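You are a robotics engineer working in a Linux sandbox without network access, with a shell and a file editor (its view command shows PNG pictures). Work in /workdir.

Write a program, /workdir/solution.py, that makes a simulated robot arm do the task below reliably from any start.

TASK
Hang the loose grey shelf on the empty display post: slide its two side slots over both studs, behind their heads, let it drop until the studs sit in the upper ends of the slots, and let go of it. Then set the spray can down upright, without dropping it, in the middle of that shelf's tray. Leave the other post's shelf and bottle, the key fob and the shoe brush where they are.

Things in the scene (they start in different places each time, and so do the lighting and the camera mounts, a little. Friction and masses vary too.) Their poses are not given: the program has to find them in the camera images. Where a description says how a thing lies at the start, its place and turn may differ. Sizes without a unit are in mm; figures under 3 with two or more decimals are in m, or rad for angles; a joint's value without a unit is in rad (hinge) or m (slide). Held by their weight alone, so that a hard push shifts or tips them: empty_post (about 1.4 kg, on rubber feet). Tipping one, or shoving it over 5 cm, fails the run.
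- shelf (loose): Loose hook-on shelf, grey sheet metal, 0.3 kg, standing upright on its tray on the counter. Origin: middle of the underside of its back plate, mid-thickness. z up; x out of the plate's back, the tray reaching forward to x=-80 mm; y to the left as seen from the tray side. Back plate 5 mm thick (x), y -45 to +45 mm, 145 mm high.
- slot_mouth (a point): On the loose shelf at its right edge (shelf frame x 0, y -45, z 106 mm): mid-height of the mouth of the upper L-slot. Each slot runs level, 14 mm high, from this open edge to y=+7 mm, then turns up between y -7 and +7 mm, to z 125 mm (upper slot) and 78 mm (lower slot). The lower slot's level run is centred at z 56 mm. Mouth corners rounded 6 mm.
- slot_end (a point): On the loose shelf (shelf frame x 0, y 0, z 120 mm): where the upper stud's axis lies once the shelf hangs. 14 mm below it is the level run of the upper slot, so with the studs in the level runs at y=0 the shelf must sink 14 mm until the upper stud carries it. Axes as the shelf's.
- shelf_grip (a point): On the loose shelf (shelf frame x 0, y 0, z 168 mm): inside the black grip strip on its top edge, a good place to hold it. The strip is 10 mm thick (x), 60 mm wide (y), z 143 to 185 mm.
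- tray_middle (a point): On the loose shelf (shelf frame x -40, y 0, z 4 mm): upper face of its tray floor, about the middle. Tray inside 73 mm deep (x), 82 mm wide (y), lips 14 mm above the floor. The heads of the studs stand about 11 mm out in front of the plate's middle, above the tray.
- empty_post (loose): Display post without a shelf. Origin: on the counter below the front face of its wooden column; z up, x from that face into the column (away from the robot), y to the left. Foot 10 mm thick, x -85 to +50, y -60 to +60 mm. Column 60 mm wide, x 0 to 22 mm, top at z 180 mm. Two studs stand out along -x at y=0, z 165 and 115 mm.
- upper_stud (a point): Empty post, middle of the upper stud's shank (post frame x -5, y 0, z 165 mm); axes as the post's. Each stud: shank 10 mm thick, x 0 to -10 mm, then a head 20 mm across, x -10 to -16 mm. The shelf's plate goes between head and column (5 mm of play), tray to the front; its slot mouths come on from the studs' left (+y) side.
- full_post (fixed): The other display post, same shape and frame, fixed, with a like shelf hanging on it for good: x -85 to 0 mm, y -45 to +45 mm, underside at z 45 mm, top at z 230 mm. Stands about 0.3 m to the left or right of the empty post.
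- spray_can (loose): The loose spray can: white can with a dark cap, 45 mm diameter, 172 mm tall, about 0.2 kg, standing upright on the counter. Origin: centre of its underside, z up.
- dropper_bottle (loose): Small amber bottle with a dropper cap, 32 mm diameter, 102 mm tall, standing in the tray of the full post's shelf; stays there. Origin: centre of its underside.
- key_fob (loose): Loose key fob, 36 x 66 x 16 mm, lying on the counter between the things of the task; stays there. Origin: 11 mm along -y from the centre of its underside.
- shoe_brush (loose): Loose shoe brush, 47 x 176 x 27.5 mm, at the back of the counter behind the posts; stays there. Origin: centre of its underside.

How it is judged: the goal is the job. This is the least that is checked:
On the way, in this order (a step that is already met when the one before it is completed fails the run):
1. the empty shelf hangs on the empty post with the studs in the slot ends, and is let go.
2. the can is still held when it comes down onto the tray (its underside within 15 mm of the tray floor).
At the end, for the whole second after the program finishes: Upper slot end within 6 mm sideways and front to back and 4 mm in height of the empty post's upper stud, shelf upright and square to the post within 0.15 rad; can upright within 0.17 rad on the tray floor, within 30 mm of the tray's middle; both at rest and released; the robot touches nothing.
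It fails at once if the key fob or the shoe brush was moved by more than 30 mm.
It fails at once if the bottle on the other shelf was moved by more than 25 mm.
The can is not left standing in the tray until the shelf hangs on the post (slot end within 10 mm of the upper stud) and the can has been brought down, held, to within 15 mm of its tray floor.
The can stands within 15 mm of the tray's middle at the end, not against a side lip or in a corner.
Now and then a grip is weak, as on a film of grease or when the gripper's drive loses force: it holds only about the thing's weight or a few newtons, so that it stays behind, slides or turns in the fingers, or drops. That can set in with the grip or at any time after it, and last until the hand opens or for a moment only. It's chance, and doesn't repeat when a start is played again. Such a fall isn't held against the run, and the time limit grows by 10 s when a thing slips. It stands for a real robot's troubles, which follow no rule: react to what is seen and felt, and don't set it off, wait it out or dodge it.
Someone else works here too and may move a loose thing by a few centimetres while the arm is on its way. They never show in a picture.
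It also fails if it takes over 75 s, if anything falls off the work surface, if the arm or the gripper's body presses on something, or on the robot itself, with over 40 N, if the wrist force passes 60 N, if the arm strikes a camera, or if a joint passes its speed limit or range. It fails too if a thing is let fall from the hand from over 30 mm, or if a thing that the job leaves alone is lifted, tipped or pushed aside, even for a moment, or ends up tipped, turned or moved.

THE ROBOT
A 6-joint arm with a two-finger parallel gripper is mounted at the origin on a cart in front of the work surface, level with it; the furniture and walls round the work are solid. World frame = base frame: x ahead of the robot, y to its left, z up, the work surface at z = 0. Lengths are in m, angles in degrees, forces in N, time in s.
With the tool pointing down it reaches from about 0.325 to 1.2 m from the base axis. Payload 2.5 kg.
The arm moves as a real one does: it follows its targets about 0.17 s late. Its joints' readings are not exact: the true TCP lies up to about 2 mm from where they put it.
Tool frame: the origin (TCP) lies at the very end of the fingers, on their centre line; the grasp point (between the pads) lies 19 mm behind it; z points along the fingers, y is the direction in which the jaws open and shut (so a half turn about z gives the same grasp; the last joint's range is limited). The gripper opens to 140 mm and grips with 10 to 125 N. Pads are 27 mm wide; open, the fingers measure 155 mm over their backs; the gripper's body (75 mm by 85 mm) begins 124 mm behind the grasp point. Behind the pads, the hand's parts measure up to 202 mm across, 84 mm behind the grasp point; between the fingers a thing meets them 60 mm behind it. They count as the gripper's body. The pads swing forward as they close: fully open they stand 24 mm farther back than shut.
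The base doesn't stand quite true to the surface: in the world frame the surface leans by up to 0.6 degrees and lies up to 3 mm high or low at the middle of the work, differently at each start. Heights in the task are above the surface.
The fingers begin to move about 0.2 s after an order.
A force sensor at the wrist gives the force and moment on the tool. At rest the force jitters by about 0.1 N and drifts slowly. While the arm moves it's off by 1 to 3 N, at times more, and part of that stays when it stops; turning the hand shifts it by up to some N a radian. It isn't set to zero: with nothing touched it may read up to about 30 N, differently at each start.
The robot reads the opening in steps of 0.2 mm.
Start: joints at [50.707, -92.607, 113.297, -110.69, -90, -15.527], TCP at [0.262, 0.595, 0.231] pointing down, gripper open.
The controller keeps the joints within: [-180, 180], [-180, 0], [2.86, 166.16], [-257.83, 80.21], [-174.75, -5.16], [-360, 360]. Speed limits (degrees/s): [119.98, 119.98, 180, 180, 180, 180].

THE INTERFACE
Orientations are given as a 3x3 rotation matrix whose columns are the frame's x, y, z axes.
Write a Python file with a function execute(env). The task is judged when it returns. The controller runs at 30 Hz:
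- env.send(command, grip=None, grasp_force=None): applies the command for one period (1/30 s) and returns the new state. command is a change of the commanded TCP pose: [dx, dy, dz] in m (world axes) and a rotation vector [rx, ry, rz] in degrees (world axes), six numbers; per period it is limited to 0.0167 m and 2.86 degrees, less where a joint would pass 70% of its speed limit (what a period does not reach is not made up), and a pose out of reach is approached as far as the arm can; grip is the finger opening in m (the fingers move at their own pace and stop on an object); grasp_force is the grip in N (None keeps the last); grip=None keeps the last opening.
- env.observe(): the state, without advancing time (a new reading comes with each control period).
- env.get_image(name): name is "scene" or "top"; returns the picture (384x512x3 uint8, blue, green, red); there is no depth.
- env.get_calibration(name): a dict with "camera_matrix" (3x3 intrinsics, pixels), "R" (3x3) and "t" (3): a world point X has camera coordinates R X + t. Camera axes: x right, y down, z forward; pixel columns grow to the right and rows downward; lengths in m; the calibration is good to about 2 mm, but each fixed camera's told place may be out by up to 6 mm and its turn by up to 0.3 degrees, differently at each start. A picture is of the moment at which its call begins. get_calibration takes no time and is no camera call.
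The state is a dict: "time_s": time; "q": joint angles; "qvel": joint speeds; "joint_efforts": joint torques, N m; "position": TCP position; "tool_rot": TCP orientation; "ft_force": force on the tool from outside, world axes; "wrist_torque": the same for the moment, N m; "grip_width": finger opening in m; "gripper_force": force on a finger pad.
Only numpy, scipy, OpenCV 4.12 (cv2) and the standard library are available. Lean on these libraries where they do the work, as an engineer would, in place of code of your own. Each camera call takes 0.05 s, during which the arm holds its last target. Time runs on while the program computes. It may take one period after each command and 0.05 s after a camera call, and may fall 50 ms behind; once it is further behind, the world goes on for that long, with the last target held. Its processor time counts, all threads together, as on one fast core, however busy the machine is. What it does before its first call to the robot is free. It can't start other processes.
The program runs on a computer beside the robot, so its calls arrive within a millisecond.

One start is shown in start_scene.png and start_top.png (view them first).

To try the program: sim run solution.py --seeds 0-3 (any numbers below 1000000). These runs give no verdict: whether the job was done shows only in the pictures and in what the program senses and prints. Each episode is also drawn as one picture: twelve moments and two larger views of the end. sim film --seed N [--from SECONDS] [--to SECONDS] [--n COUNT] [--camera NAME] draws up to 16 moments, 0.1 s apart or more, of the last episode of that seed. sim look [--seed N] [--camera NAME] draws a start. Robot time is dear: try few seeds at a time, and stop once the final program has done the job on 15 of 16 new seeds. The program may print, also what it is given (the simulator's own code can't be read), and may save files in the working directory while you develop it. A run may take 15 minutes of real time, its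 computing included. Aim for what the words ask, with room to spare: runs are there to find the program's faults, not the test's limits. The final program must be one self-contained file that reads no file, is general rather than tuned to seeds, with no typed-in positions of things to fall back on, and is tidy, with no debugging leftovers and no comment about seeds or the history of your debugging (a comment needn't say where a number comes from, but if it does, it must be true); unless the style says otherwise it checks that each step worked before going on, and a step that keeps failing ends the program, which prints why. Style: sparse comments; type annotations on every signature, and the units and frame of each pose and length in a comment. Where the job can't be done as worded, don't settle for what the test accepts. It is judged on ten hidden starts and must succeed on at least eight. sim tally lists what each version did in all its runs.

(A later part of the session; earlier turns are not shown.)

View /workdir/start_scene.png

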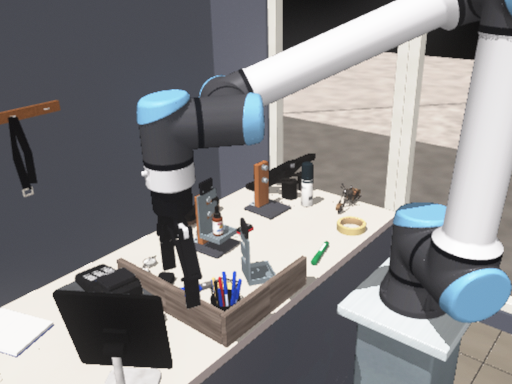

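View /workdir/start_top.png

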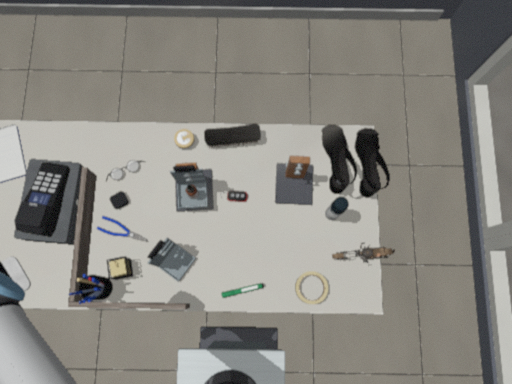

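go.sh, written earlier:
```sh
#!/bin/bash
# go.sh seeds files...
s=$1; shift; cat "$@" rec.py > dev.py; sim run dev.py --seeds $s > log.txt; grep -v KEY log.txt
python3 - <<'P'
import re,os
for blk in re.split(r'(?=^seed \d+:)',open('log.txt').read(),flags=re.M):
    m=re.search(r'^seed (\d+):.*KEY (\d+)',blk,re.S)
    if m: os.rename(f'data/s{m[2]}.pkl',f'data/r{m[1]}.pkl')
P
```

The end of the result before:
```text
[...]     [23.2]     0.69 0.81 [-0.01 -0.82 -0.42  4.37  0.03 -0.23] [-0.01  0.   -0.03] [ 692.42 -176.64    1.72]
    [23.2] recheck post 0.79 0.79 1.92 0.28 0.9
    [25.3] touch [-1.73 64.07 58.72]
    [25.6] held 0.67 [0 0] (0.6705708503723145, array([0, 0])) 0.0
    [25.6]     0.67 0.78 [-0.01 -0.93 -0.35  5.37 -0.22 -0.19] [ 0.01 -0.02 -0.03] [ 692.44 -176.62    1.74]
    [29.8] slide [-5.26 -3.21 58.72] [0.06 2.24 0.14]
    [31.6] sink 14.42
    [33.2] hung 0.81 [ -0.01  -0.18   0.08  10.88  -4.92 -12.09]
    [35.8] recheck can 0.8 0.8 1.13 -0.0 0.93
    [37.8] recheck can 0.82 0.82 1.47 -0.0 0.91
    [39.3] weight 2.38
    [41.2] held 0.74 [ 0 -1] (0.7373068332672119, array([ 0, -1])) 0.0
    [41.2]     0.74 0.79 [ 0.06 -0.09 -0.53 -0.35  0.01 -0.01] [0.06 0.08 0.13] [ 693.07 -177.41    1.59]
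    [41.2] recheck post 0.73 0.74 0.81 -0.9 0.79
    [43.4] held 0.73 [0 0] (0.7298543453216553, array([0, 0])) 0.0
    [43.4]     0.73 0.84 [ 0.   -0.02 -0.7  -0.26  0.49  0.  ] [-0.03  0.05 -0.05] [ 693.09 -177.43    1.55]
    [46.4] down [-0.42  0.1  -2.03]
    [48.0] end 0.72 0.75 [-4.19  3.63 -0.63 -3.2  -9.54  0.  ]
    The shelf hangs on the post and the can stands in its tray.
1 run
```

```bash
cd /workdir; sim film --seed 8 --from 15.6 --to 17.2 --n 12 --camera scene; python3 ims.py 8 9 10 11
```

View /workdir/pics/i.png

```text
picture: /workdir/pics/part_0_8.png
[(0, 'top', 0.0), (1, 'scene', 0.1), (2, 'scene', 3.0), (3, 'scene', 3.7), (4, 'scene', 5.5), (5, 'scene', 6.3), (6, 'scene', 8.7), (7, 'scene', 11.3), (8, 'scene', 13.7), (9, 'scene', 16.4), (10, 'top', 21.8), (11, 'scene', 21.8)]
```

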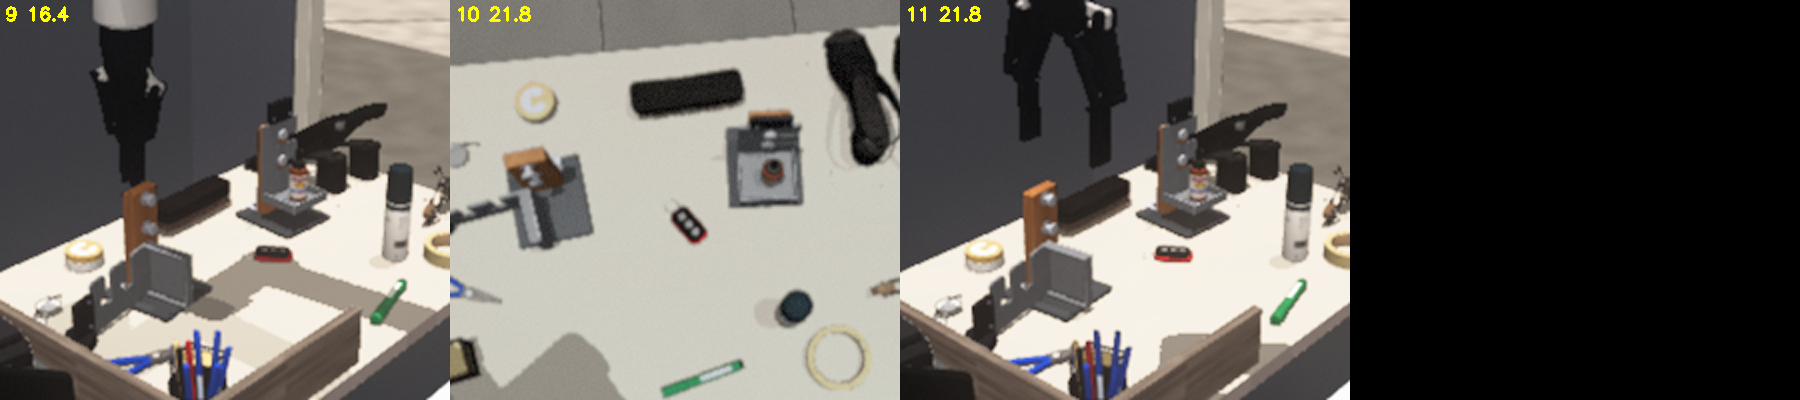

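```bash
cd /workdir; python3 - <<'E'
from ed import edit
edit('p3.py',"if max(score, score_before) < 0.45:","if max(score, score_before) < 0.45 and sightings[0].support < 0.6:",
"self.put_shelf_at((-0.005, 0, SLIDE_HEIGHT), 0.03)","self.put_shelf_at((-0.005, -0.001, SLIDE_HEIGHT), 0.03)")
E
F='grep -v -e ^....\[0.0\] -e route -e drawn'
INJ="inject('slide_on',1,1.4,0.1)" ./go.sh 13 p1.py p2.py p3.py | $F | sed -n '1,2p;/INJECT/,$p';  INJ="inject('carry',3,0.6,9)" ./go.sh 14 p1.py p2.py p3.py | $F| sed -n '1,2p;/INJECT/,$p'; INJ="inject('lower',2,0.1,9)" ./go.sh 15 p1.py p2.py p3.py | $F| sed -n '1,2p;/INJECT/,$p';  INJ="inject('slide_on',1,2.3,9)" ./go.sh 16 p1.py p2.py p3.py | $F| sed -n '1,2p;/INJECT/,$p'
```

```text
seed 13: ran (38.63 s, 0.88 s of it while the program computed)
  peaks (forces smoothed over 0.04 s; joint_speed as a share of its limit): {'wrist_N': 7.08, 'joint_speed': 0.39}; upsets: ['shelf was moved 32 mm at 2.3 s']
    INJECT 17.12
    [17.5] slide [-4.92 22.22 59.11] [-0.23  1.76  5.17]
    [20.3] slide [-5.26 -1.93 59.95] [0.1  3.01 0.51]
    [21.8] sink 10.82
    [23.3] hung 0.66 [  0.09   0.79   0.4  -20.7    2.    -3.43]
    [25.8] recheck can 0.76 0.77 1.43 -0.0 0.83
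    [27.7] recheck can 0.75 0.76 1.57 -0.0 0.81
    [29.3] weight 1.88
    [30.7] held 0.72 [0 1] (0.7347738742828369, array([1, 0])) -4.0
    [30.7]     0.72 0.87 [ 0.07  0.22 -0.77 -0.01 -0.3  -0.01] [-0.02  0.21  0.18] [ 673.   -182.46   -0.1 ]
    [30.7] recheck post 0.82 0.82 2.05 -0.41 0.75
    [32.9] held 0.77 [0 0] (0.7662609815597534, array([1, 0])) -4.0
    [32.9]     0.77 0.87 [-0.02  0.46 -0.94 -0.32  0.09 -0.01] [-0.1   0.08  0.06] [ 673.01 -182.42   -0.11]
    [35.6] down [ 0.01  0.   -1.49]
    [37.3] end 0.86 0.76 [ -4.8    4.28  -1.06 -39.82  -6.86   0.  ]
    The shelf hangs on the post and the can stands in its tray.
1 run
seed 14: ran (48.75 s, 0.93 s of it while the program computed)
  peaks (forces smoothed over 0.04 s; joint_speed as a share of its limit): {'wrist_N': 9.52, 'joint_speed': 0.48}
    INJECT 27.19
    At 27.6 s, the grip gave way.
    [28.0] held 0.58 [2 3] (0.698505699634552, array([-2,  8])) 13.0
    [28.0]    slipped 0.68 [  0.25  29.38 -98.06]
    [28.0] aside False -2.45 [-151.16   -0.85   -0.27] 5.28
    [32.8] relocate [0.88 0.87 0.83 0.79 0.75 0.88] [0.76 0.81 0.8  0.73 0.64 0.81] [-142.32  -10.65   -1.11] [-0.32 -0.53 -9.23]
    [32.8] recheck post 0.82 0.82 1.27 -0.17 0.86
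    [36.2] recheck can 0.73 0.73 0.97 -0.0 0.81
    [38.2] recheck can 0.74 0.74 1.5 -0.0 0.88
    [39.7] weight 2.57
    [40.6] held 0.74 [0 0] (0.7366083860397339, array([0, 0])) 0.0
    [40.6]     0.74 0.78 [ -0.01   2.43  -1.18 -33.31   0.33  -0.  ] [-0.    0.    0.01] [ 658.06 -113.17    0.45]
    [40.6] recheck post 0.82 0.82 1.98 -0.82 0.86
    [42.9] held 0.7 [-1  2] (0.7098309397697449, array([-2,  1])) 4.0
    [42.9]     0.7 0.82 [ 0.08 -0.5  -3.54 -6.24  0.03 -0.01] [0.05 0.2  0.  ] [ 658.09 -113.24    0.51]
    [45.8] down [-0.38  0.15 -3.33]
    [47.4] end 0.68 0.71 [ -2.66   5.05  -1.07 -22.27 -26.07   0.  ]
    The shelf hangs on the post and the can stands in its tray.
1 run
seed 15: ran (54.62 s, 1.95 s of it while the program computed)
  peaks (forces smoothed over 0.04 s; joint_speed as a share of its limit): {'wrist_N': 8.98, 'joint_speed': 0.42}
    INJECT 30.04
    [30.3] sink 2.58
    At 30.3 s, the studs did not take the shelf at the slots' upper ends.
    [30.7] held 0.74 [0 3] (0.7429400682449341, array([0, 3])) 0.0
    [30.7]     0.74 0.74 [  0.08  -3.11 -11.94  -2.35  -0.75  -0.03] [-0.51 11.23 -0.59] [658.38 154.12   0.94]
    [30.7] aside False -0.03 [-4.68 -0.33 45.15] 0.68
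    [35.7] relocate [0.7  0.66 0.63 0.63 0.63 0.7 ] [0.73 0.63 0.73 0.58 0.61 0.73] [-10.58   3.19  45.8 ] [1.35 1.49 1.3 ]
    [35.7] recheck post 0.81 0.82 1.04 -0.16 0.91
    [39.6] recheck can 0.79 0.79 3.07 -0.0 0.86
    [41.5] recheck can 0.8 0.8 3.25 -0.0 0.85
    [43.1] weight 1.83
    [46.5] held 0.81 [0 0] (0.8057066798210144, array([0, 0])) 0.0
    [46.5]     0.81 0.81 [ 0.    0.9  -1.24 -0.13  0.3   0.01] [-0.21  0.26  0.02] [658.49 154.22   0.91]
    [46.5] recheck post 0.82 0.81 0.89 0.02 0.85
    [48.7] held 0.74 [0 0] (0.7462476491928101, array([1, 0])) -4.0
    [48.7]     0.74 0.83 [-0.01  1.02 -1.49 -0.39  0.3   0.01] [-0.08  0.1   0.03] [658.53 154.25   0.89]
    [51.6] down [-0.12 -0.26 -2.34]
    [53.3] end 0.78 0.77 [ -1.85  -0.5   -0.14 -14.97 -13.67   0.  ]
    The shelf hangs on the post and the can stands in its tray.
1 run
seed 16: ran (43.89 s, 1.61 s of it while the program computed)
  peaks (forces smoothed over 0.04 s; joint_speed as a share of its limit): {'wrist_N': 8.24, 'joint_speed': 0.49}; upsets: ['shelf was moved 20 mm at 2.3 s']
    INJECT 20.68
    At 21.1 s, the grip gave way.
    [21.5] held 0.76 [0 3] (0.7708408832550049, array([0, 4])) 0.0
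    [21.5]     0.76 0.43 [-0.17 -0.4  -0.51  0.22  0.75 -0.29] [0.17 0.17 0.05] [ 645.27 -171.46    0.2 ]
    [21.5] aside False -0.11 [-5.28  2.32 58.61] 0.18
    [27.5] relocate [0.81 0.75 0.75 0.72 0.71 0.77] [0.78 0.72 0.77 0.62 0.59 0.77] [-1.57 -1.43 44.94] [-0.65 -1.35 -0.56]
    [27.5] recheck post 0.67 0.69 0.82 0.73 0.95
    [31.2] recheck can 0.75 0.77 2.07 -0.0 0.76
    [33.2] recheck can 0.78 0.79 1.64 -0.0 0.87
    [34.7] weight 1.59
    [35.8] held 0.74 [ 0 -1] (0.7356392741203308, array([ 0, -1])) 0.0
    [35.8]     0.74 0.83 [ 0.06  0.05 -0.7   0.01  0.15  0.01] [0.03 0.14 0.13] [ 645.35 -171.69    0.04]
    [35.8] recheck post 0.76 0.75 0.69 -0.11 0.78
    [38.1] held 0.73 [ 0 -1] (0.7280663847923279, array([ 0, -1])) 0.0
    [38.1]     0.73 0.89 [-0.02  0.3  -0.91 -0.18  0.24 -0.02] [-0.11  0.08  0.02] [ 645.36 -171.67    0.01]
    [40.9] down [-0.13  0.09 -1.47]
    [42.5] end 0.66 0.74 [ -1.89   1.46  -0.22 -10.47  -0.95   0.  ]
    The shelf hangs on the post and the can stands in its tray.
1 run
```

```bash
cd /workdir; cat > replay.py <<'E'
exec(open('off.py').read())
class Replay(Env):
    def __init__(s,L): s.L=L; s.i=0; s.k=0
    def send(s,c,grip=None,grasp_force=None):
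        s.k+=1
        if s.k>len(s.L['st']): raise SystemExit
        if abs(s.L['st'][s.k-1][0]-c)[:3].max()>.003: print('DIVERGED',s.L['st'][s.k-1][2]['time_s']); raise SystemExit
        return s.L['st'][s.k-1][2]
VERB[0]=True
execute(Replay(pickle.load(open(f'data/r{sys.argv[1]}.pkl','rb'))))
E
OMP_NUM_THREADS=1 python3 replay.py 15 | head -32; python3 plot.py 15 5 16; ls pics | grep _13
```

View /workdir/pics/p.png

```text
post 0.71 [0.66 0.16] -14.0
full post 0.73 [ 0.65 -0.2 ] -7.0
shelf 0.73 [ 0.53 -0.06] 30.0
can 0.77 [ 0.45 -0.19] 0.0
post 0.87 [2 1]
full post 0.74 [3 2]
shelf 0.79 [2 2]
can 0.81 [2 3]
recheck shelf 0.81 0.82 0.32 -0.06 0.84
recheck shelf 0.81 0.82 0.36 -0.03 0.85
    0.81 0.82 [-0.04 -0.01 -0.08  0.26  0.34 -0.6 ] [-0.03  0.05 -0.13] [657.51 155.39   0.97]
At 6.6 s, the grip gave way.
held 0.81 [0 2] (0.8072880506515503, array([0, 2])) 0.0
    0.81 0.49 [ 0.    0.17 -0.14  0.38  0.28 -0.72] [-0.04  0.04 -0.04] [657.52 155.5    0.97]
aside True 1.46 [ -80.94 -236.54    9.  ] 0.32
route inf
relocate [0.72 0.65 0.65 0.64 0.62 0.75] [0.77 0.77 0.72 0.59 0.62 0.77] [ -81.83 -236.82    0.18] [ 0.48  0.44 42.13]
recheck post 0.84 0.84 0.58 0.01 0.89
recheck shelf 0.8 0.8 0.24 0.01 0.85
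recheck shelf 0.8 0.8 0.23 0.07 0.84
    0.8 0.87 [-0.01  4.25  2.37  6.84  0.23 -0.44] [-0.    0.01 -0.01] [657.66 155.39   1.  ]
weight 3.68
route inf
held 0.79 [2 0] (0.7858418226242065, array([2, 0])) 0.0
    0.79 0.86 [-0.01 -3.15 -0.96 -0.34  0.31 -0.08] [ 0.13 -0.11  0.18] [658.   154.55   0.94]
recheck post 0.86 0.83 0.96 0.06 0.91
route inf
held 0.74 [0 0] (0.738024890422821, array([0, 0])) 0.0
    0.74 0.8 [-0.07 -3.4  -1.16 -3.75  0.51 -0.26] [ 0.21 -0.    0.28] [658.1  154.44   0.9 ]
recheck post 0.86 0.83 1.3 -0.0 0.98
touch [-2.24 63.89 58.59]
held 0.76 [0 0] (0.7592449188232422, array([0, 0])) 0.0
film_13_0.png
film_13_1.png
film_30_13.png
```

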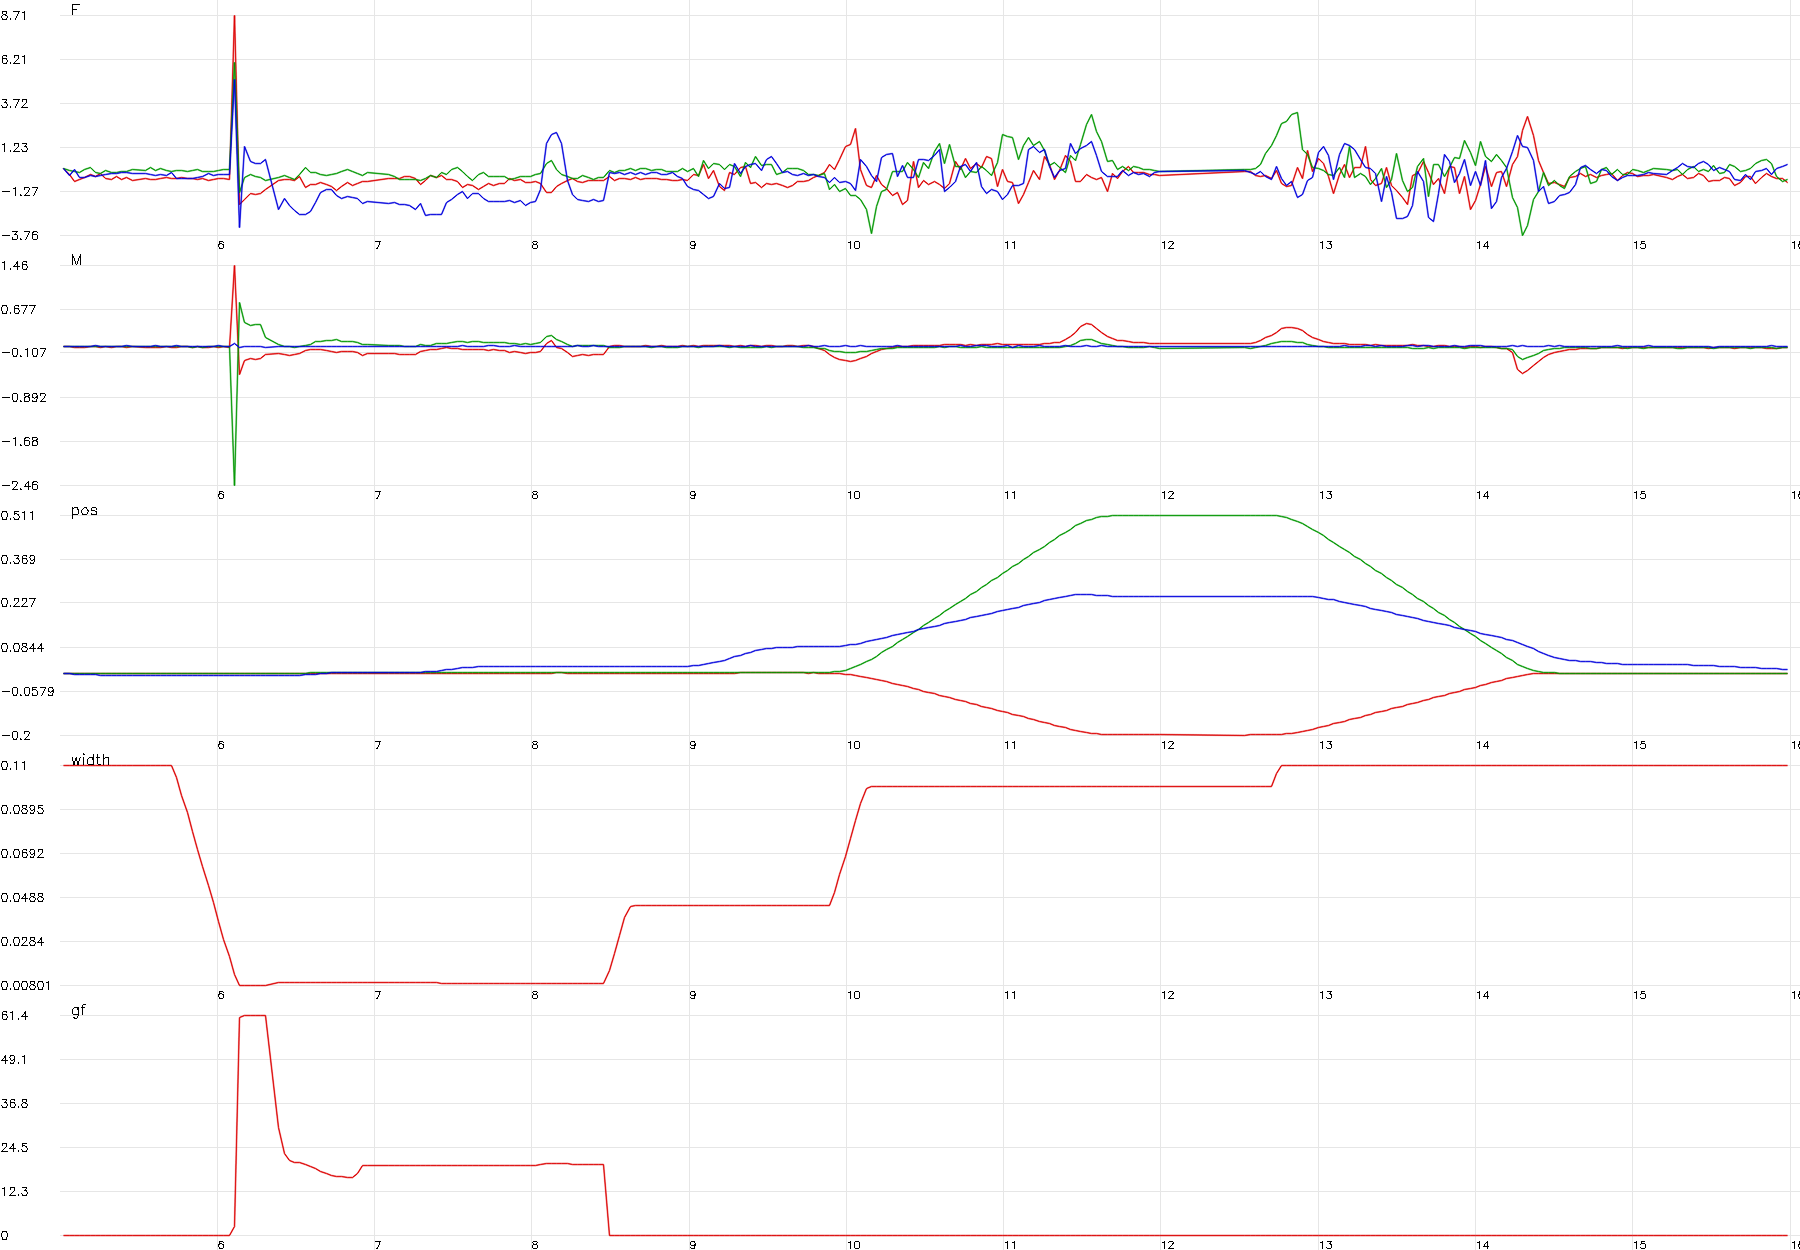

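```bash
cd /workdir; python3 - <<'E'
import pickle,numpy as np
out=[]
for s in range(4,17):
    L=pickle.load(open(f'data/r{s}.pkl','rb')); C=np.array([x[0] for x in L['st']]); S=[x[2] for x in L['st']]
    F=np.array([x['ft_force'][2] for x in S]); g=np.array([x['gripper_force'] for x in S]); mv=(np.abs(C[:,:2]).max(1)>1e-5)&(g>40)
    i=0;r=[]
    while i<len(S):
        j=i
        while j<len(S) and mv[j]: j+=1
        if j-i>20 and np.abs(C[i:j,:2]).max()>.002 and np.abs(C[i:j,2]).max()<.0025:
            f=F[i:j]-F[i-6:i].mean(); r.append(tuple(round(float(np.convolve(f,np.ones(n)/n,'valid').max()),1) for n in (4,8)))
        i=j+1
    print(s,r)
E
```

View /workdir/pics/film_30_13.png

```text
4 [(0.8, 0.7), (0.8, 0.7), (0.2, 0.1), (0.0, -0.1), (1.2, 0.7)]
5 [(0.2, 0.0), (0.7, 0.5), (0.3, 0.2), (0.3, 0.2), (0.4, 0.2)]
6 [(1.0, 0.7), (0.5, 0.2), (0.2, 0.1), (0.3, 0.2), (0.8, 0.3), (0.6, 0.2), (0.9, 0.4)]
7 [(0.6, 0.3), (0.4, 0.1), (0.4, 0.3), (0.7, 0.4)]
8 [(0.6, 0.4), (0.7, 0.6), (0.1, 0.0)]
9 [(0.8, 0.3), (0.6, 0.5), (0.1, 0.1), (0.3, 0.3), (0.7, 0.5)]
10 [(0.7, 0.6), (0.4, 0.4), (0.2, 0.1), (0.1, 0.1), (0.7, 0.2), (0.4, -0.1)]
11 [(1.0, 0.8), (0.6, 0.4), (0.2, 0.1), (0.2, 0.1), (1.0, 0.7)]
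12 [(1.1, 0.8), (1.0, 0.7), (0.4, 0.3), (0.3, 0.2), (0.4, 0.3)]
13 [(1.1, 0.7), (0.5, 0.3), (0.3, 0.2), (0.2, -0.1), (1.0, 0.7)]
14 [(0.7, 0.5), (0.3, 0.1), (0.5, 0.4), (0.6, 0.4)]
15 [(0.8, 0.6), (0.1, 0.0), (0.3, 0.3), (0.7, 0.4)]
16 [(-0.2, -0.6), (0.5, 0.3), (0.2, -0.0)]
```

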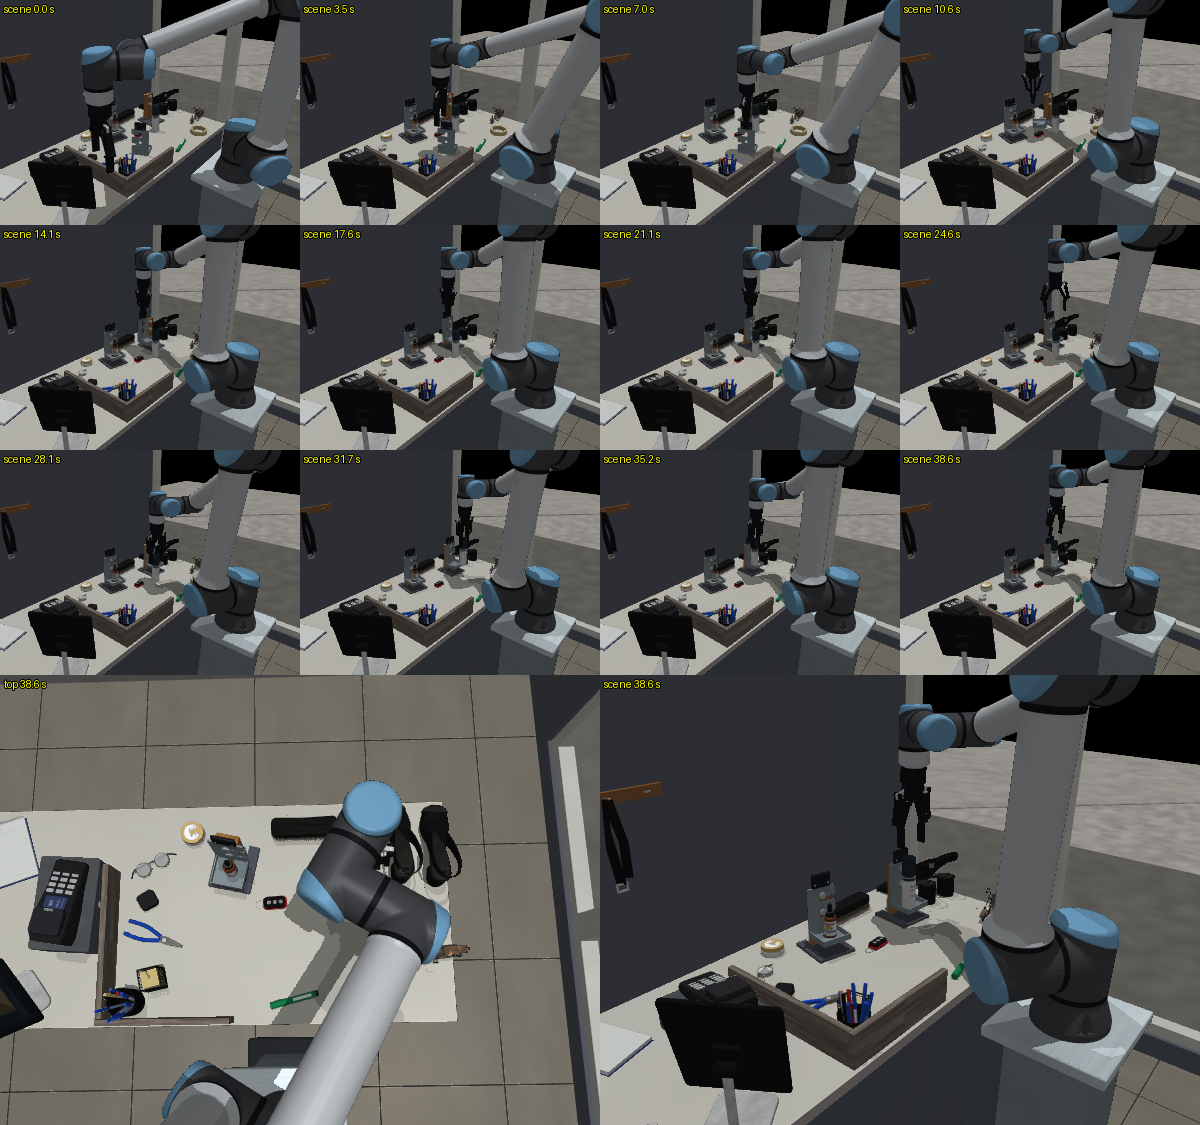

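```bash
cd /workdir; python3 - <<'E'
from ed import edit
edit('p2.py','''    def step(self, target: Array, grip: float | None = None) -> None:
        shift''','''    def send(self, target: Array, grip: float | None = None) -> None:
        shift''',
'''        if self.held_width:
            weak = self.state["gripper_force"] < 0.6 * self.GRIP_FORCE
            self.weak_periods = self.weak_periods + 1 if weak else 0
            if self.state["grip_width"] < self.held_width - 0.005 or self.weak_periods > 5:
                self.held_width = None
                raise Setback("the grip gave way")
''','''
    def grip_falters(self) -> bool:
        return self.held_width is not None and (self.state["gripper_force"] < 0.6 * self.GRIP_FORCE
                                                or self.state["grip_width"] < self.held_width - 0.005)

    def step(self, target: Array, grip: float | None = None) -> None:
        """One period; the arm stops while the grip falters, so as not to drag a thing that has slid down."""
        self.send(target, grip)
        for _ in range(5):
            if self.grip_falters():
                self.send(target)
        if self.grip_falters():
            self.held_width = None
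            raise Setback("the grip gave way")
''',
"        self.weak_periods = 0\n","",
'self.held_width, self.weak_periods = self.state["grip_width"], 0','self.held_width = self.state["grip_width"]',
'''               limit: float = 15.0) -> None:
        """Run smoothly along TCP poses path(0..1), at most at speed (m/s); a force over the limit stops it."""''',
'''               limit: float = 15.0, lightening: float = np.inf) -> bool:
        """Run smoothly along TCP poses path(0..1), at most at speed (m/s); a force over the limit is a setback.

        Stops early, and gives false, if the hand's load seems to get lighter by more than lightening.
        """''',
'''                raise Setback("the hand met something on its way")
''','''                raise Setback("the hand met something on its way")
            if self.mean_wrench()[2] - start[2] > lightening:
                return False
        return True
''',
"+ (least < 0.008)\n","+ (least < 0.008) + 2 * strays\n",
"    options = []\n","    strays = (abs(curves.real - (a + b)[0] / 2).max(1) > abs(a - b)[0] / 2 + 0.04) | (\n        abs(curves.imag - (a + b)[1] / 2).max(1) > abs(a - b)[1] / 2 + 0.06)\n    options = []\n",
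"    The clearance is infinite","    The curve keeps close to the box its ends span. The clearance is infinite",
)
edit('p2.py',"    The curve keeps close to the box its ends span. The clearance is infinite if the curve comes no nearer to them than its ends do.","    The curve keeps near the box that its ends span. Its clearance is infinite if it comes no nearer to the\n    obstacles than its ends do.")
s=open('p3.py').read()
def cut(s,a,b,new):
    i=s.index(a);j=s.index(b,i);return s[:i]+new+s[j:]
s=cut(s,"    def borne(","    def put(",'''    def hangs_free(self, load: Load) -> bool:
        """Whether the resting hand alone bears the load: it feels the weight, and a short dip meets nothing."""
        arm, start = self.arm, self.arm.target
        dbg('weight', self.empty_reading - arm.mean_wrench()[2])
        if self.empty_reading - arm.mean_wrench()[2] < 0.3 * load.weight or self.lower(0.004, 0.015) is not None:
            return False
        arm.move(start, 0.05)
        arm.wait(0.2)
        return True

''')
s=cut(s,"    def lift(","    def bring(",'''    def lift(self, load: Load) -> None:
        self.put(load, pose((0, 0, CARRY_HEIGHT)) @ self.upright(load, -1.0), 0.1, limit=20.0)
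        self.arm.settle()
        if not self.hangs_free(load):
            raise Setback(f"the {load.name} stayed behind")

    def carry(self, load: Load, goal: Array, short: float = 0.0) -> None:
        """Carry the load low round the other things to a pose, or to short (m) before it."""
        arm, to_tcp = self.arm, inv(pose(load.centre)) @ self.in_hand(load)
        end = goal @ pose(load.centre)
        for lightening in (1.0, 1.3, np.inf):
            start = arm.target @ inv(to_tcp)
            clearance, path = route(start, end, load.size, self.obstacles(load.name, 0.02))
            dbg('route', clearance)
            if clearance < 0.008:
                for stop in (start, end):
                    arm.move(pose((0, 0, TRAVEL_HEIGHT - stop[2, 3])) @ stop @ to_tcp, 0.25)
                arm.move(end @ to_tcp, 0.12, limit=8.0)
                arrived = True
            else:
                until = max([0.0] + [u for u in np.linspace(0, 1, 41)
                                     if np.linalg.norm((path(u) - end)[:2, 3]) >= short - 1e-6])
                arrived = arm.follow(lambda u: path(u * until) @ to_tcp, 0.15, None, 8.0, lightening)
            arm.settle()
            if arrived:
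                return
            if not self.hangs_free(load):
                raise Setback(f"the {load.name} has slid down in the fingers")

''')
s=cut(s,"    def set_aside(","    # ------------------------------------------------------------ the shelf",'''    def set_aside(self, load: Load) -> None:
        """Stand a badly held load upright, on whatever bears it or else on bare counter."""
        with suppress(Setback):
            self.track_held(load, self.picture())
        dbg('aside', (inv(self.at('post')) @ self.held_pose(load))[:3, 3] * 1000, np.degrees(tilt_of(self.held_pose(load))))
        if load is SHELF_LOAD and self.on_studs(self.held_pose(load)):
            self.level_on_studs()
            if self.shelf_on_post()[1] > 0.002:
                self.put_shelf_at((-0.005, -0.001, SLIDE_HEIGHT), 0.03)
            self.lower(0.02, 0.015)
            return
        free = self.hangs_free(load)
        if tilt_of(self.held_pose(load)) > 0.07:
            self.put(load, self.upright(load, 0.0), 0.08, limit=15.0)
            self.arm.settle()
        if free and load is CAN_LOAD and self.over_tray(self.held_pose(load)):
            self.put(load, self.at("post") @ ABOVE_TRAY, 0.05)
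            self.arm.settle()
            self.lower(0.04, 0.015)
        elif free:
            self.carry(load, self.bare_spot(load, self.upright(load, 0.0)))
            self.lower(CARRY_HEIGHT + 0.015, 0.018)

    def recover(self, load: Load) -> None:
        """Get the hand free of the load and find it again."""
        arm = self.arm
        arm.held_width = None
        with suppress(Setback):
            arm.settle()
            if self.seen_from is not None and arm.state["grip_width"] > load.thickness - 0.006:
                self.set_aside(load)
        last = self.at(load.name) if self.seen_from is None else self.held_pose(load)
        if self.seen_from is not None or arm.target[2, 3] < TRAVEL_HEIGHT:
            self.let_go(load)
        self.relocate(load, last)

''')
s=cut(s,"    @staticmethod\n    def can_spin","    def over_tray","")
s=cut(s,"    def confirm_can(","    def place_can",'''    def confirm_can(self) -> None:
        world, views = self.world, self.views_from_park()
        can = world.add(CAN, self.things["post"], CAN_SPOT, (0.01, 0.01, 0.002, 0.02, 0.02, 0))
        world.fit(can, views, [view.match(CAN, world.at(can), 6)[1] for view in views])
        self.things["can"] = can
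        score = np.mean([view.match(CAN, world.at(can), 0)[0] for view in views])
        dbg('end', score, world.values[can.keys[0]] * 1000)
        if score < GOOD_MATCH or not self.stands_in_tray(world.at(can)):
            raise Setback("the can is not seen standing in the tray's middle")

''')
s=cut(s,"        if not on_tray:","        self.arm.wait(0.3)\n        touch = self.lower(0.034",'''        if not on_tray:
            self.bring(CAN_LOAD, flat_pose(-0.135, 0, np.pi / 2, CARRY_HEIGHT), ())
            self.put(CAN_LOAD, self.at("post") @ flat_pose(-0.12, 0, np.pi / 2, 0.078), 0.15)
        self.put(CAN_LOAD, self.at("post") @ pose((0, 0, 0.003)) @ ABOVE_TRAY, 0.12)
        self.arm.settle()
        self.track_held(CAN_LOAD, self.picture())
        self.put(CAN_LOAD, self.at("post") @ ABOVE_TRAY, 0.05)
''')
open('p3.py','w').write(s)
edit('p3.py',"SLIDE_HEIGHT = 0.059","ABOVE_TRAY = pose((0, 0, 0.024)) @ CAN_SPOT @ flat_pose(0, 0, np.pi / 2)  # the held can over the lips, post frame\nSLIDE_HEIGHT = 0.059",
"pose((-0.028, BESIDE + 0.004, SLIDE_HEIGHT))","pose((-0.02, BESIDE + 0.005, SLIDE_HEIGHT))",
"arm.open(load.thickness + 0.035)",'arm.open(max(load.thickness + 0.035, arm.state["grip_width"]))',
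'''        world, arm, model = self.world, self.arm, load.look.model
        self.travel(PARK @ arm.twin(PARK), 0.1)
        arm.settle()
        top, picture = self.view(self.picture("top")), self.picture()
        scene = self.view(picture)
''','''        world, model = self.world, load.look.model
        top, scene = views = self.views_from_park()
''',
'''            world.fit(thing, [top, scene], [(0, 0), scene.match(model, guess, 14)[1]])
            world.fit(thing, [top, scene])
            fits.append((np.mean([view.match(model, world.at(thing), 0)[0] for view in (top, scene)]), thing))
        score, thing = max(''','''            world.fit(thing, views, [(0, 0), scene.match(model, guess, 14)[1]])
            sightings = world.fit(thing, views)
            fits.append((np.mean([view.match(model, world.at(thing), 0)[0] for view in views]), thing, sightings))
        score, thing, sightings = max(''',
'''        self.recheck(picture, "post")

''','''        world.sightings += sightings
        self.recheck(scene.picture, "post")

''',
"    def relocate(",'''    def views_from_park(self) -> list[View]:
        self.travel(PARK @ self.arm.twin(PARK), 0.1)
        self.arm.settle()
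        return [self.view(self.picture(camera)) for camera in ("top", "scene")]

    def relocate(''',
'''        Job(env).run()
    except Failure as failure:
        print(f"Giving up: {failure}.")
    else:
        print("The shelf hangs on the post and the can stands in its tray.")
''','''        Job(env).run()
    except Failure as failure:
        print(f"Giving up: {failure}.")
''',
'''        self.persist(self.place_can, CAN_LOAD)
''','''        self.persist(self.place_can, CAN_LOAD)
        off = np.hypot(*(inv(self.at("post") @ CAN_SPOT) @ self.at("can"))[:2, 3])
        print(f"Done: the shelf hangs on the post, and the can stands {off * 1000:.0f} mm from the tray's middle.")
''')
E
F='grep -v -e ^....\[0.0\] -e drawn'
./go.sh 17-19 p1.py p2.py p3.py | $F | grep -v -e held -e '\]     '; INJ="inject('lower',5,0.2,9)" ./go.sh 20 p1.py p2.py p3.py | $F| sed -n '1,2p;/INJECT/,$p'
```

```text
seed 17: ran (42.61 s, 0.69 s of it while the program computed)
  peaks (forces smoothed over 0.04 s; joint_speed as a share of its limit): {'wrist_N': 6.89, 'joint_speed': 0.45}
  printed:
    [3.4] recheck shelf 0.78 0.79 0.97 0.51 0.88
    [5.1] recheck shelf 0.79 0.78 0.71 0.5 0.9
    [6.9] weight 3.65
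    [7.9] route inf
    [9.8] recheck post 0.75 0.75 2.21 -0.5 0.92
    [9.8] route inf
    [11.4] recheck post 0.76 0.76 1.16 0.0 0.97
    [13.2] touch [-3.54 63.97 58.62]
    [17.9] slide [-5.37 -3.8  58.62] [ 0.2   3.93 -0.21]
    [19.6] sink 13.7
    [21.2] hung 0.84 [ -0.04  -1.01   0.35   5.94 -10.55  -5.44]
    [24.1] recheck can 0.76 0.76 1.56 0.0 0.91
    [26.0] recheck can 0.79 0.79 1.57 0.0 0.93
    [27.6] weight 1.74
    [28.5] route inf
    [32.2] recheck post 0.81 0.81 1.74 -0.86 0.77
    [37.2] down [-0.2  -0.18 -1.1 ]
    [41.2] end 0.7 [-0.35 -1.43 -1.64  0.37  3.68  0.  ]
    Done: the shelf hangs on the post, and the can stands 1 mm from the tray's middle.
seed 18: ran (43.07 s, 0.9 s of it while the program computed)
  peaks (forces smoothed over 0.04 s; joint_speed as a share of its limit): {'wrist_N': 8.15, 'joint_speed': 0.49}; upsets: ['shelf was moved 35 mm at 2.3 s']
  printed:
    [3.0] recheck shelf 0.8 0.35 34.41 0.03 0.92
    The shelf has moved by 34 mm.
    [3.9] recheck shelf 0.76 0.77 0.27 0.2 0.9
    [5.7] recheck shelf 0.77 0.77 0.3 -0.4 0.86
    [7.5] weight 3.12
    [8.5] route inf
    [11.6] recheck post 0.73 0.73 0.65 -0.27 0.87
    [11.6] route inf
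    [13.2] recheck post 0.79 0.75 2.94 0.1 0.94
    [15.4] touch [-0.28 64.04 58.6 ]
    [20.0] slide [-5.32 -3.81 58.66] [0.13 2.35 0.05]
    [21.8] sink 14.08
    [23.4] hung 0.82 [ -0.01  -0.87  -0.02   0.74 -14.56  -1.13]
    [25.9] recheck can 0.79 0.81 3.17 0.0 0.9
    [27.8] recheck can 0.79 0.81 3.23 0.0 0.92
    [29.4] weight 1.95
    [30.4] route inf
    [32.2] recheck post 0.78 0.79 1.81 -0.53 0.84
    [37.3] down [-0.5  -0.1  -2.08]
    [41.7] end 0.8 [  0.21  -1.26  -2.07 -11.63  -0.71   0.  ]
    Done: the shelf hangs on the post, and the can stands 1 mm from the tray's middle.
seed 19: ran (52.02 s, 1.2 s of it while the program computed)
  peaks (forces smoothed over 0.04 s; joint_speed as a share of its limit): {'wrist_N': 6.06, 'joint_speed': 0.47}
  printed:
    [3.4] recheck shelf 0.81 0.82 0.07 -0.06 0.88
    [5.1] recheck shelf 0.82 0.82 0.09 -0.09 0.89
    At 6.5 s, the grip gave way.
    [6.9]    slipped 0.94 [-1.97 17.82 15.68]
    [6.9] aside [-269.36  128.92    0.46] 0.95
    [6.9] weight 2.36
    [10.7] relocate [0.76 0.65 0.65 0.62 0.61 0.78] [0.81 0.81 0.81 0.81 0.56 0.81] [-268.73  128.25   -0.14] [  -0.4    -0.05 -165.42]
    [10.7] recheck post 0.79 0.79 0.48 0.31 0.88
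    [13.8] recheck shelf 0.81 0.82 0.47 -0.07 0.91
    [15.5] recheck shelf 0.82 0.82 0.48 0.01 0.9
    [17.3] weight 3.47
    [18.3] route inf
    [20.7] recheck post 0.73 0.75 0.51 1.01 0.88
    [20.7] route 0.01
    [23.1] recheck post 0.73 0.71 1.85 -0.27 0.89
    [25.1] touch [-1.52 64.09 58.64]
    [29.7] slide [-5.35 -3.68 58.63] [ 0.2   2.92 -0.03]
    [31.6] sink 14.74
    [33.1] hung 0.74 [ -0.04  -0.32  -0.19   4.21 -10.61  -4.21]
    [35.6] recheck can 0.77 0.79 2.41 0.0 0.7
    [37.5] recheck can 0.79 0.79 2.74 0.0 0.73
    [39.1] weight 2.05
    [40.1] route inf
    [41.1] recheck post 0.81 0.82 0.77 -0.69 0.84
    [46.1] down [-0.34  0.01 -1.63]
    [50.6] end 0.78 [ -0.32  -0.38  -1.7  -15.53 -10.04   0.  ]
    Done: the shelf hangs on the post, and the can stands 0 mm from the tray's middle.
3 run
seed 20: ran (41.7 s, 0.8 s of it while the program computed)
  peaks (forces smoothed over 0.04 s; joint_speed as a share of its limit): {'wrist_N': 10.3, 'joint_speed': 0.39}; upsets: ['shelf was moved 26 mm at 2.6 s']
```

```bash
cd /workdir; python3 - <<'E'
from ed import edit
edit('p2.py',"np.mgrid[-0.21:0.22:0.035, -0.21:0.22:0.035].reshape(2, -1).T","np.mgrid[-1:1:15j, -1:1:15j].reshape(2, -1).T * (0.6 * np.linalg.norm(b - a) + 0.03)")
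E
F='grep -v -e ^....\[0.0\] -e drawn -e ]\ \ \ \ \ '
INJ="inject('lower',4,0.2,9)" ./go.sh 20 p1.py p2.py p3.py | $F| sed -n '1,2p;/INJECT/,$p'
INJ="inject('slide_on',1,1.95,9)" ./go.sh 21 p1.py p2.py p3.py | $F| sed -n '1,2p;/INJECT/,$p'
INJ="
_r=route;_n=[0]
def route(*a):
    _n[0]+=1;c,p=_r(*a);return (0 if _n[0]==1 else c),p
_t=Job.touch_column;_m=[0]
def tc(s):
    _m[0]+=1
    if _m[0]==1: raise Setback('FAKE')
    _t(s)
Job.touch_column=tc" ./go.sh 22 p1.py p2.py p3.py | grep -v -e '\[0.0\]' -e held -e ']     '
```

```text
seed 22: ran (63.69 s, 2.38 s of it while the program computed)
  peaks (forces smoothed over 0.04 s; joint_speed as a share of its limit): {'wrist_N': 18.52, 'joint_speed': 0.46}
  printed:
    [4.1] recheck shelf 0.76 0.77 0.14 0.26 0.84
    [5.9] recheck shelf 0.76 0.76 0.22 0.15 0.82
    [7.7] weight 3.22
    [8.7] route 0
    [13.9] recheck post 0.72 0.72 0.32 0.21 0.9
    [13.9] route inf
    [14.8] recheck post 0.72 0.71 0.47 0.11 0.87
    At 14.8 s, FAKE.
    [15.3] aside [-20.65  68.78  58.84] 0.08
    [15.3] weight 3.24
    [16.3] route inf
    [24.0] relocate [0.79 0.75 0.68 0.67 0.66 0.77] [0.81 0.81 0.81 0.81 0.62 0.81] [-139.2   106.47   -0.27] [0.01 0.19 0.42]
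    [24.0] recheck post 0.76 0.75 0.75 1.34 0.92
    [27.5] recheck shelf 0.77 0.78 1.4 -0.86 0.77
    [29.3] recheck shelf 0.76 0.78 1.54 -0.95 0.76
    [31.1] weight 3.21
    [32.1] route inf
    [33.2] recheck post 0.75 0.72 1.22 0.8 0.97
    [33.2] route inf
    [34.8] recheck post 0.73 0.72 0.5 0.5 0.91
    [36.7] touch [-2.12 64.13 58.69]
    [41.2] slide [-5.31 -2.5  58.65] [0.1  3.46 0.47]
    [43.0] sink 13.96
    [44.5] hung 0.89 [  0.07   0.38   0.04  -4.38 -10.28  -1.67]
    [47.0] recheck can 0.69 0.69 2.32 0.0 0.67
    [49.0] recheck can 0.7 0.71 2.81 0.0 0.8
    [50.5] weight 2.32
    [51.5] route inf
    [52.6] recheck post 0.8 0.8 0.76 -0.22 0.91
    [57.8] down [-0.09  0.03 -1.95]
    [62.2] end 0.78 [  0.25  -0.6   -2.18  -6.76 -10.26   0.  ]
    Done: the shelf hangs on the post, and the can stands 1 mm from the tray's middle.
seed 22 drawn, picture: /workdir/pics/film_40_22.png
1 run
grep: Trailing backslash
grep: Trailing backslash
```

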